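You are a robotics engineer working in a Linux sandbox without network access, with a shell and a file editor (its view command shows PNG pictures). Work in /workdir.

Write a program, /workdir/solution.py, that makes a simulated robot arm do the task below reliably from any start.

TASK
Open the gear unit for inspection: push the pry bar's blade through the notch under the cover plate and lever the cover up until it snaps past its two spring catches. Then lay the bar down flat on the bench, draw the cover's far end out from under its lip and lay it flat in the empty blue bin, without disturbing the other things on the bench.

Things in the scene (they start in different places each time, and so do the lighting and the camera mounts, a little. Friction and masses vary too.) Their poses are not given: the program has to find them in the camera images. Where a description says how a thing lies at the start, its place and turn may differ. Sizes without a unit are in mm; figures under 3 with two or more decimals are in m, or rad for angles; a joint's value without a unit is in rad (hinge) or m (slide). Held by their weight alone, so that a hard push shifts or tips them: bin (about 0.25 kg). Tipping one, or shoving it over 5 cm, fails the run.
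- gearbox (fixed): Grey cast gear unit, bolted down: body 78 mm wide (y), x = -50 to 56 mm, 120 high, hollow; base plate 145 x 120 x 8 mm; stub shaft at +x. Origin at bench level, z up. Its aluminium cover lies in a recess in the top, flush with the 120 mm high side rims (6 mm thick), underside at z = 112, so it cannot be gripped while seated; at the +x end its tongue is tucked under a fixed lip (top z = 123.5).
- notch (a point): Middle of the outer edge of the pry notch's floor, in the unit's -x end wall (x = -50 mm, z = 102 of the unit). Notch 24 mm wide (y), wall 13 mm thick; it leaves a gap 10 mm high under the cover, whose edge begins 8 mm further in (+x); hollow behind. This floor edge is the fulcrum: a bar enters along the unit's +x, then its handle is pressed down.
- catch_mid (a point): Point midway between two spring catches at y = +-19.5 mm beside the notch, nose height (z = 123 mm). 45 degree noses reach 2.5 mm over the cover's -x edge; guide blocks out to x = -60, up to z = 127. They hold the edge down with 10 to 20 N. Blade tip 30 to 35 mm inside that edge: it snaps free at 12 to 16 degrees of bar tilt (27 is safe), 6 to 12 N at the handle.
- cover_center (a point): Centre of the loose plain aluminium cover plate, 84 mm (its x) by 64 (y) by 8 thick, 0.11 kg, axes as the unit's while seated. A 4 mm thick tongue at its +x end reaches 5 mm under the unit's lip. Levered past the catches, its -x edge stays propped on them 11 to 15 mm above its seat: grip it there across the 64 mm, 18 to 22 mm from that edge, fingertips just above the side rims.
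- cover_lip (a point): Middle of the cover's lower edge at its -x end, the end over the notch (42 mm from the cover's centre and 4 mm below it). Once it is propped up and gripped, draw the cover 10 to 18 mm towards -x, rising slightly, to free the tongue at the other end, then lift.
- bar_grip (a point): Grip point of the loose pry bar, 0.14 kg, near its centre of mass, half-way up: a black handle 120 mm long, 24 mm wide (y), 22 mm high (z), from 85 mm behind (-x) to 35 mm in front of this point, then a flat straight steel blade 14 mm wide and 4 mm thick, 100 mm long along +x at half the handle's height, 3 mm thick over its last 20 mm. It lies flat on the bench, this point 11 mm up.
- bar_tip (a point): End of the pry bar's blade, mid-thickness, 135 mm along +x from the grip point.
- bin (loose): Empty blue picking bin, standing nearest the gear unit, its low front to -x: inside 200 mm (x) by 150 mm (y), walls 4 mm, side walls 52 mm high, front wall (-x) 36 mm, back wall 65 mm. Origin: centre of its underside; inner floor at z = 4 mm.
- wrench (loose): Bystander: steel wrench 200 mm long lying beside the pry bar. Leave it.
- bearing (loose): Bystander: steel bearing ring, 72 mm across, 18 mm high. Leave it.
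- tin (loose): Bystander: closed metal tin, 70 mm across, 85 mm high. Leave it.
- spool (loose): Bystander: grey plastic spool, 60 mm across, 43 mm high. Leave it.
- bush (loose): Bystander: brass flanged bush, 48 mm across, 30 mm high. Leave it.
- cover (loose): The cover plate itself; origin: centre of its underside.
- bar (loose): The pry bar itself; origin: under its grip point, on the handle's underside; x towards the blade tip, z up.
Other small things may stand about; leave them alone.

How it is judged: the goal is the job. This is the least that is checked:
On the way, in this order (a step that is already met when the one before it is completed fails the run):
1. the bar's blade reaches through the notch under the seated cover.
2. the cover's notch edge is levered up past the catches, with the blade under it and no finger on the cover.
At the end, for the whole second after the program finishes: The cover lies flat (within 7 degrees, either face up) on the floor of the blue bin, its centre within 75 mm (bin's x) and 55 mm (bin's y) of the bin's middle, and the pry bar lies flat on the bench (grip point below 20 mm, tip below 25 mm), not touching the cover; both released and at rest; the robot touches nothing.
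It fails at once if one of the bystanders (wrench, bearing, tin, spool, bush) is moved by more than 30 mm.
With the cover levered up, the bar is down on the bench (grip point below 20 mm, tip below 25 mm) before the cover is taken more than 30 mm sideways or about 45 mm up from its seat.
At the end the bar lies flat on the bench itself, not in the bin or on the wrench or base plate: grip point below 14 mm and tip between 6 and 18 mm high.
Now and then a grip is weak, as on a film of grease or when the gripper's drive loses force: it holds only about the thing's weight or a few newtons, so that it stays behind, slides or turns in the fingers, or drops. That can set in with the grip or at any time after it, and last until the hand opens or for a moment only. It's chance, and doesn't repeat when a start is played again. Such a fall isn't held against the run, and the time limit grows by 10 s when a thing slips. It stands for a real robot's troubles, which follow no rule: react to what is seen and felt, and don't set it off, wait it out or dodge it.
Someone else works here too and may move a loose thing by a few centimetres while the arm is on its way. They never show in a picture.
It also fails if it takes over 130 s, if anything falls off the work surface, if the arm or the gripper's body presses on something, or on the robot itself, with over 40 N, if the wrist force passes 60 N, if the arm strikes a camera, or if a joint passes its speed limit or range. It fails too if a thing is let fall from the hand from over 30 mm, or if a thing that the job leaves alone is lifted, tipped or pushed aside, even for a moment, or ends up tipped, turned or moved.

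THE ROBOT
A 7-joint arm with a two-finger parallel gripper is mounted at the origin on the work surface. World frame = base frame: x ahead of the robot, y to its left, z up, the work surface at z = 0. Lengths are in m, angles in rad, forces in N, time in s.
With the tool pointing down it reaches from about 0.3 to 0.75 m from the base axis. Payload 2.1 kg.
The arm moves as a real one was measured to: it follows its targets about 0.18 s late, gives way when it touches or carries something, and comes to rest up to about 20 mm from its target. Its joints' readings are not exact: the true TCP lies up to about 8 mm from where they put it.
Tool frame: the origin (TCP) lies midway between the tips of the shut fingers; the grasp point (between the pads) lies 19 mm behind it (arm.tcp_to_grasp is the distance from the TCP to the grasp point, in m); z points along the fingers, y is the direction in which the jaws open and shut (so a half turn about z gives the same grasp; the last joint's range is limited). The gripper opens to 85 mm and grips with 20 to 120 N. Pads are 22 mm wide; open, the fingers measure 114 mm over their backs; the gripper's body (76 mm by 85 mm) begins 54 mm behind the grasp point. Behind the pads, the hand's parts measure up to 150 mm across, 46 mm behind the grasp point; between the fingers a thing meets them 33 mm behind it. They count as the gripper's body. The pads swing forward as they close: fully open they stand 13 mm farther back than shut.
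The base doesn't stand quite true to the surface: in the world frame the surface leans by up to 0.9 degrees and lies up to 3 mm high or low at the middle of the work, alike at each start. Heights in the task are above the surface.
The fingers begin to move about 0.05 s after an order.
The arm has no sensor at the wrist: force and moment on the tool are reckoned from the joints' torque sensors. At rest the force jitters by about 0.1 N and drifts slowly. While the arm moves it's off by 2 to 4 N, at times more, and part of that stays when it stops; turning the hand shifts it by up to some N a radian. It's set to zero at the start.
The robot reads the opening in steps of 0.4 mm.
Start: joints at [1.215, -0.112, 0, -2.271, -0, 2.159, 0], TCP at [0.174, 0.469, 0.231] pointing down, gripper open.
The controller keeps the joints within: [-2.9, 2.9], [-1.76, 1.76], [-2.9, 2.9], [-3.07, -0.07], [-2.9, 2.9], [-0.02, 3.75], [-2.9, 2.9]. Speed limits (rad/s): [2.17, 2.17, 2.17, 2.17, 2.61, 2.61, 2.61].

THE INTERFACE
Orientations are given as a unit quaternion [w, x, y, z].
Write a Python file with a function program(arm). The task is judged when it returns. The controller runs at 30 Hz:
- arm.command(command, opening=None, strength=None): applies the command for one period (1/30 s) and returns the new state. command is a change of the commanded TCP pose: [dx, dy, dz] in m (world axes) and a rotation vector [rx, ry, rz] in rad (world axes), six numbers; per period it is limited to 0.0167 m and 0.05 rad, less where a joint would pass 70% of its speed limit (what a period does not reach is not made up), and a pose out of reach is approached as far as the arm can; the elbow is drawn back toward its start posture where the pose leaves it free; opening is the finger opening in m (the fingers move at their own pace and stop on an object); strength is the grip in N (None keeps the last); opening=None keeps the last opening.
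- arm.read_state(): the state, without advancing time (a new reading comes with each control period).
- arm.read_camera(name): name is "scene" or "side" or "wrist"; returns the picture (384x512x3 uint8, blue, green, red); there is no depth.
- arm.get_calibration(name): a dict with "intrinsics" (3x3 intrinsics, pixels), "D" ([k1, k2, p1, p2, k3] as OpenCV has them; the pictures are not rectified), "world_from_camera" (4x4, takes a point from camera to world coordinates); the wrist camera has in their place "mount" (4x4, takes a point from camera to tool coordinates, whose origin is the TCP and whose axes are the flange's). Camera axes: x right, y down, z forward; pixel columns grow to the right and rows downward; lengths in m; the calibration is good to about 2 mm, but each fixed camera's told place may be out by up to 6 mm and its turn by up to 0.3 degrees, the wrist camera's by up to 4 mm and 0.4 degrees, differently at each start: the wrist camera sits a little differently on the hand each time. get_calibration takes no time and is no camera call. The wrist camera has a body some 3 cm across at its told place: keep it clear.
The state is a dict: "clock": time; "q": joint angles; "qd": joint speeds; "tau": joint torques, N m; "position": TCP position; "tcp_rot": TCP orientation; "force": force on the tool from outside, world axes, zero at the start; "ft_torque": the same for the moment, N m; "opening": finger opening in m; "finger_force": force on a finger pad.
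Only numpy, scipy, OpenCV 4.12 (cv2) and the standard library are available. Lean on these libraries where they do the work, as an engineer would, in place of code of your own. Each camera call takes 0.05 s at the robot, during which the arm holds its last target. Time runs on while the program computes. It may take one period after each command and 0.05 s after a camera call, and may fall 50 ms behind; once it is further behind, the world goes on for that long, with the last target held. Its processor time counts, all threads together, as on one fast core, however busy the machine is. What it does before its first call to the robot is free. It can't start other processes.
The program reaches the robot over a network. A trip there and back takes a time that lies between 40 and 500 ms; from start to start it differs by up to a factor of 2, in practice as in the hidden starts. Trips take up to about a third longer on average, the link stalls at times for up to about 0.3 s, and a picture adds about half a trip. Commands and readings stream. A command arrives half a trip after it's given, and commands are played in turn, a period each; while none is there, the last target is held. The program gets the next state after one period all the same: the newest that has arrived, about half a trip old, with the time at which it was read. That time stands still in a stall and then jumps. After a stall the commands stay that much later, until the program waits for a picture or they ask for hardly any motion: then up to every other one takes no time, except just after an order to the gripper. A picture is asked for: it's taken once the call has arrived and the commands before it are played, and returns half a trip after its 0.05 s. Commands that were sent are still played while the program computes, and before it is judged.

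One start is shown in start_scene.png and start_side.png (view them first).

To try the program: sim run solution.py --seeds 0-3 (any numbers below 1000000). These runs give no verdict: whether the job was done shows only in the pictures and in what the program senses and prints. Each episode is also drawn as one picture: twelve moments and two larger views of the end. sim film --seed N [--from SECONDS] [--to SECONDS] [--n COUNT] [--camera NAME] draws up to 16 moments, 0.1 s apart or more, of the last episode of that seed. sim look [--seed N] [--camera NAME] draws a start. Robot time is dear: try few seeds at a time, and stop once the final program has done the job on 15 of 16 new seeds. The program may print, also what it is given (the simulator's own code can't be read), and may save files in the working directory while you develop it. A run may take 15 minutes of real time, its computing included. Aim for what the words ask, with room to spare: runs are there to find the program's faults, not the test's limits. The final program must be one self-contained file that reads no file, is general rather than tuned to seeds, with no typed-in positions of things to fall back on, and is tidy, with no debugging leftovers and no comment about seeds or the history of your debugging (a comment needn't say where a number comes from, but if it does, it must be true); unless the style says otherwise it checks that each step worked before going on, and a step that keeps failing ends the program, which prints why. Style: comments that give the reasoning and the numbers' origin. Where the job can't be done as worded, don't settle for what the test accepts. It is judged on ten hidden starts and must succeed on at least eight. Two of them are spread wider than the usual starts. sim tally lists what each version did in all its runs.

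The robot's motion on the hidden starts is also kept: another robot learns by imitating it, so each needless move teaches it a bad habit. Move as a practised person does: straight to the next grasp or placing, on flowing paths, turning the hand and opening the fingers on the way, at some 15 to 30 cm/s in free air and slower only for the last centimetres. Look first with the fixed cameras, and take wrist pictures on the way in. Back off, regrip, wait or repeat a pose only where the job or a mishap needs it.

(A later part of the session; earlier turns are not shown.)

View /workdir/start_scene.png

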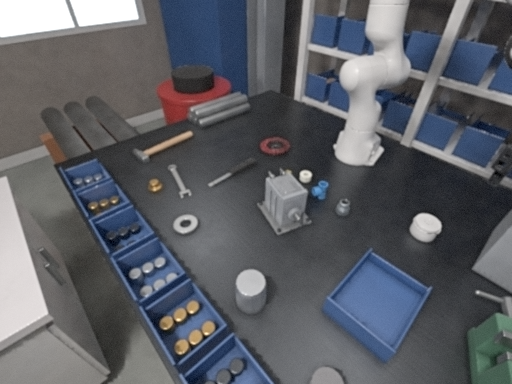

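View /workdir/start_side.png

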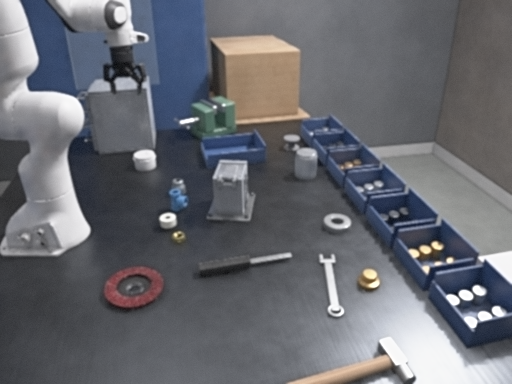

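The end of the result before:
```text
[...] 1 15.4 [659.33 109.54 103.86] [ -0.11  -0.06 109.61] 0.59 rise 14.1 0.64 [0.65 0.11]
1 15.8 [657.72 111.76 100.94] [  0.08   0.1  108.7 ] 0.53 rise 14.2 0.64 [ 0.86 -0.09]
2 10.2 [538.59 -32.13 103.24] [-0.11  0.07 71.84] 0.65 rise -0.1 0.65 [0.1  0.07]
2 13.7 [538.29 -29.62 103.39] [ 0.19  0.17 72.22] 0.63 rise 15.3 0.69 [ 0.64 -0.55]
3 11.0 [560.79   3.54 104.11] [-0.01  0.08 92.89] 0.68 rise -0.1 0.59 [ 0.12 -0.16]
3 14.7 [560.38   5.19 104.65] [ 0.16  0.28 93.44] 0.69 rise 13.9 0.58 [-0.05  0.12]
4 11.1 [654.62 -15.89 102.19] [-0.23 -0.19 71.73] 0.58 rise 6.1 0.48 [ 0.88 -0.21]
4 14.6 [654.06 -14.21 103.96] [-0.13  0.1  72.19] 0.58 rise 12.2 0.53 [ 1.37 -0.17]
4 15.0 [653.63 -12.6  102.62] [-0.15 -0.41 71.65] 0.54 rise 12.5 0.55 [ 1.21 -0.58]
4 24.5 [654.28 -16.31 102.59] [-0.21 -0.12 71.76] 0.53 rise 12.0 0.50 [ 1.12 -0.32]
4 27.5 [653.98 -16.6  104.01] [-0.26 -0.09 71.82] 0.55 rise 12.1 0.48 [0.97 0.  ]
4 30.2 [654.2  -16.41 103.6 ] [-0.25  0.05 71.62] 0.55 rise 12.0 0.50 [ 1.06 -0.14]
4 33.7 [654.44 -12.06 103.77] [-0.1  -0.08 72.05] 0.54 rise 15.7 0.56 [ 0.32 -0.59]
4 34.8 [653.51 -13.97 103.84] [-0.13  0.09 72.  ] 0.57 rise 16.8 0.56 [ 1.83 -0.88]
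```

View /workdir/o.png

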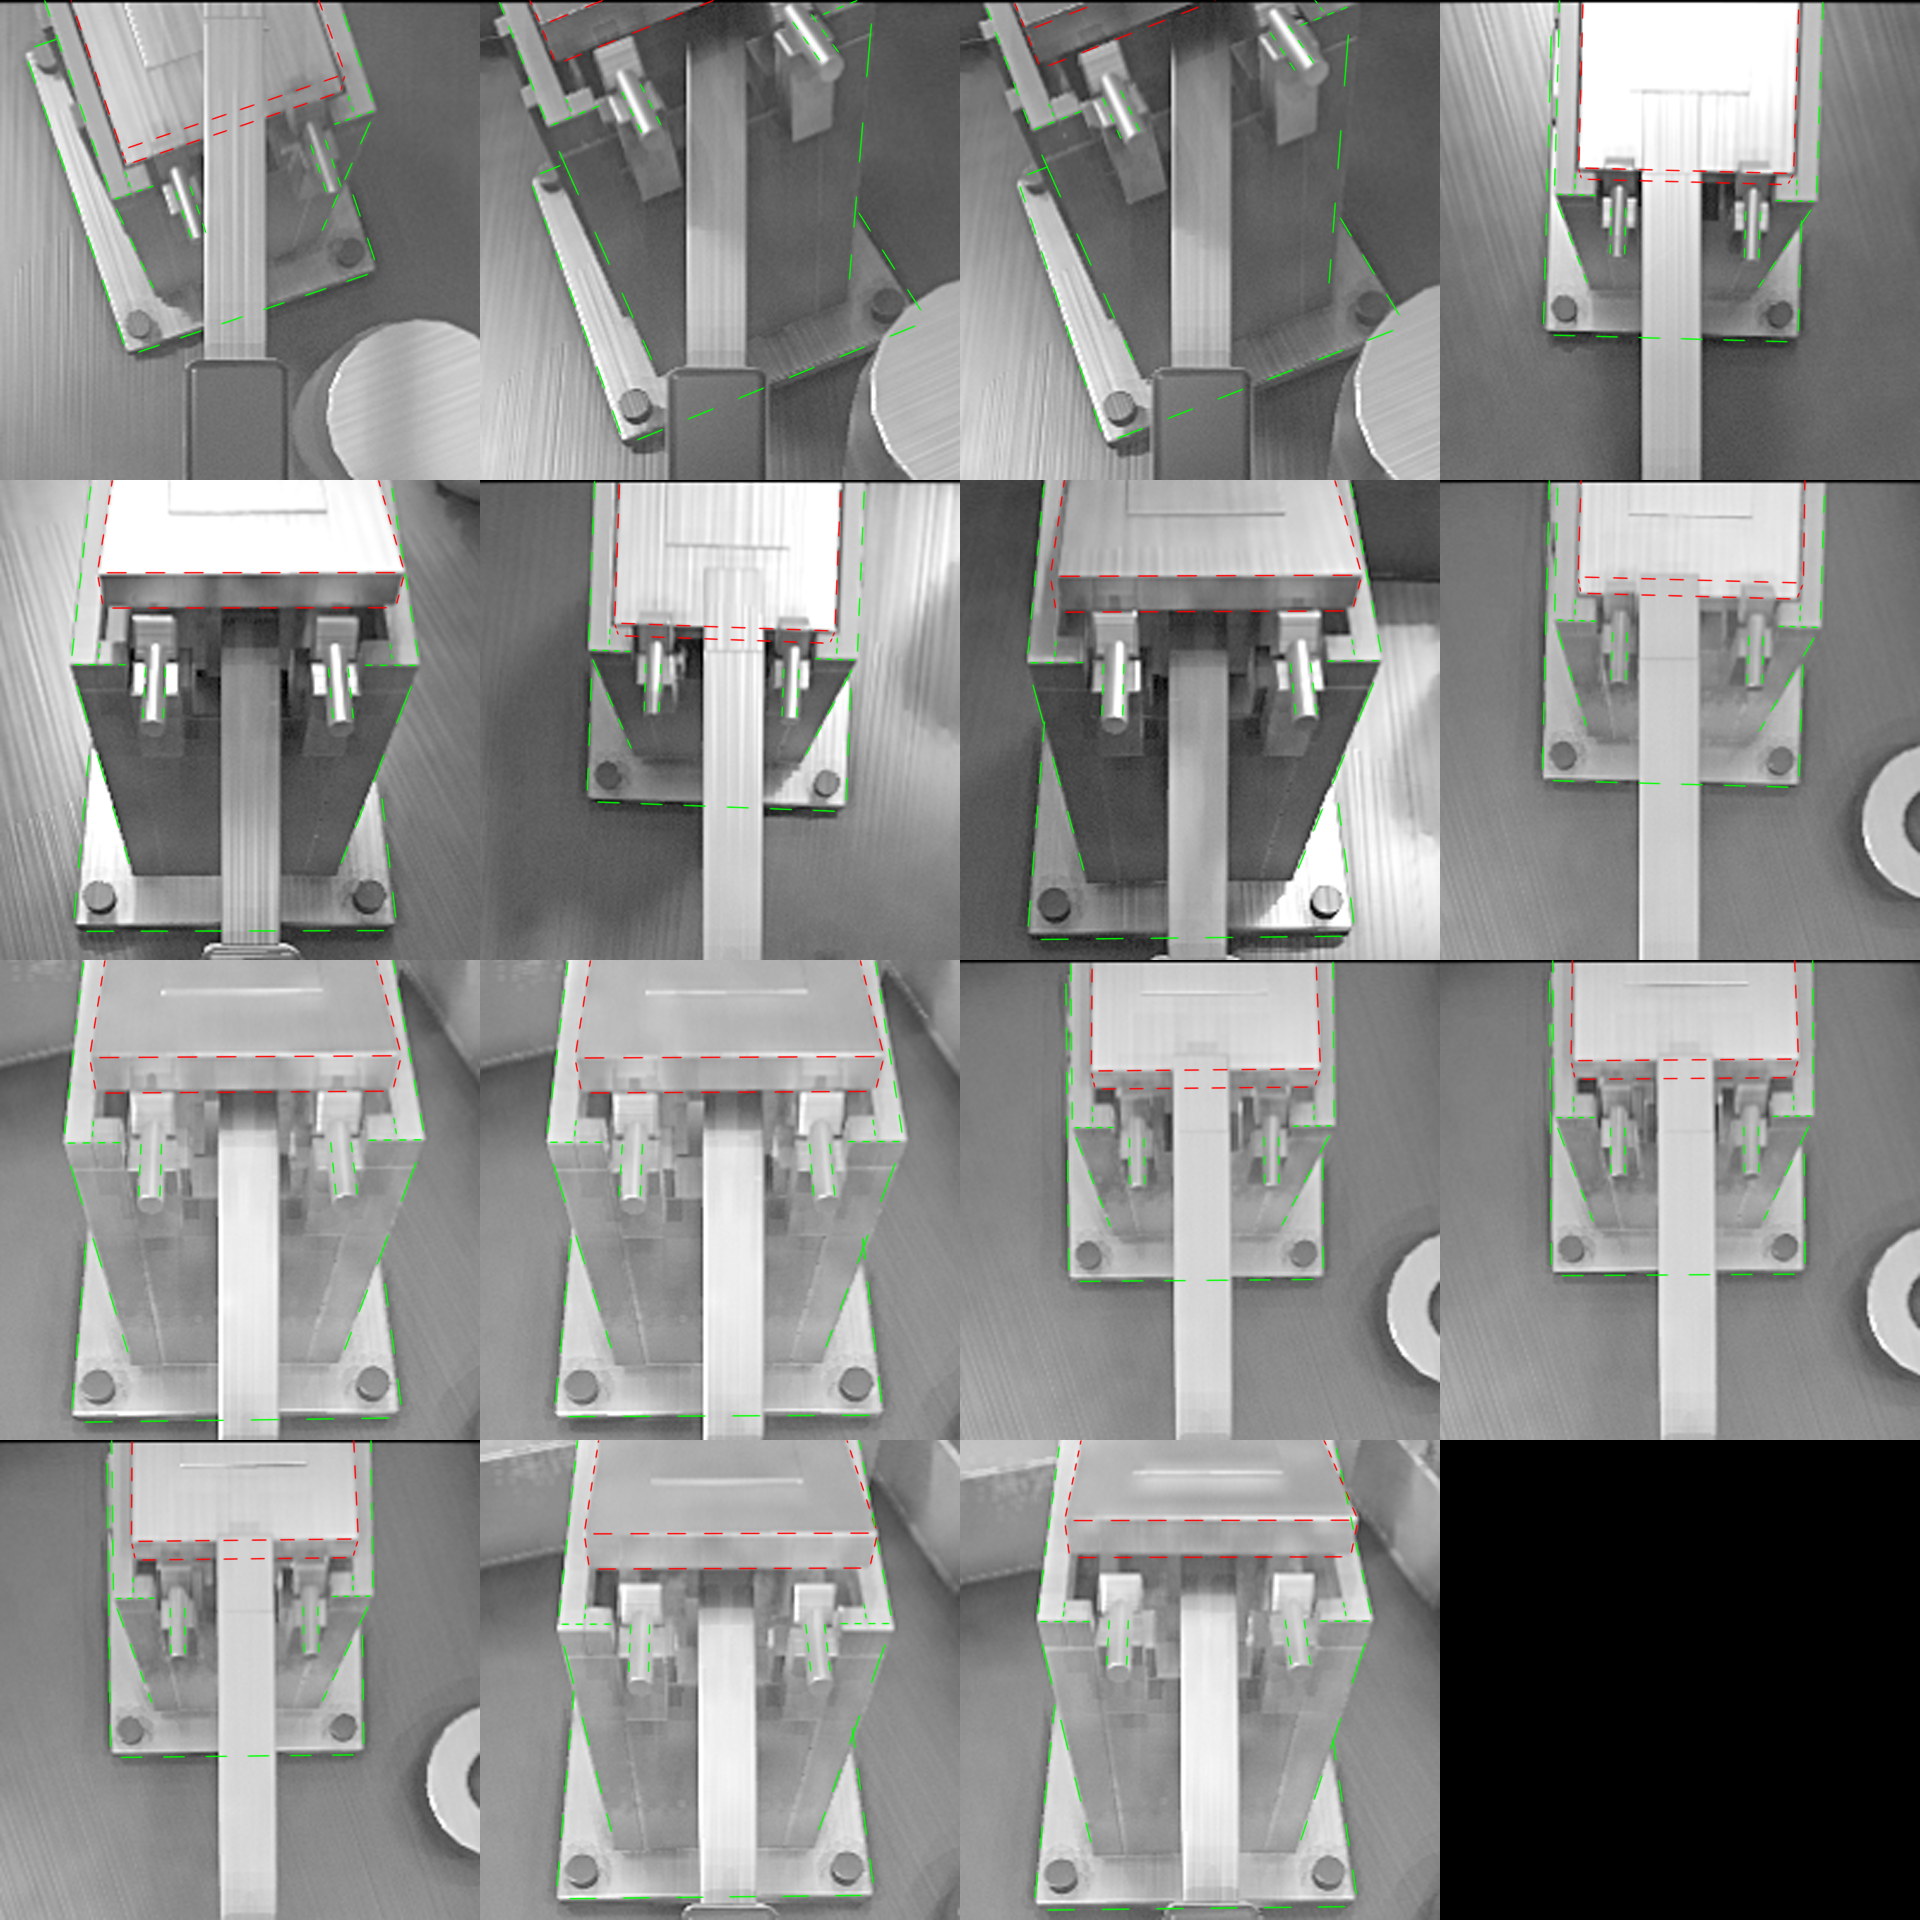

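```bash
cd /workdir; python3 - <<'E'
import pickle,cv2,numpy as np
ims=[]
for seed,ts in ((1,(19,23.5)),(4,(18,22))):
    R=pickle.load(open('data/r_%d.pkl'%seed,'rb'))
    ims+=[cv2.resize(p[1],None,fx=1.25,fy=1.25) for p in R['pics'] if ts[0]<p[3]['clock']<ts[1]][:3]
cv2.imwrite('o.png',np.vstack([np.hstack(ims[:3]),np.hstack(ims[3:6])]))
E
```

View /workdir/o.png

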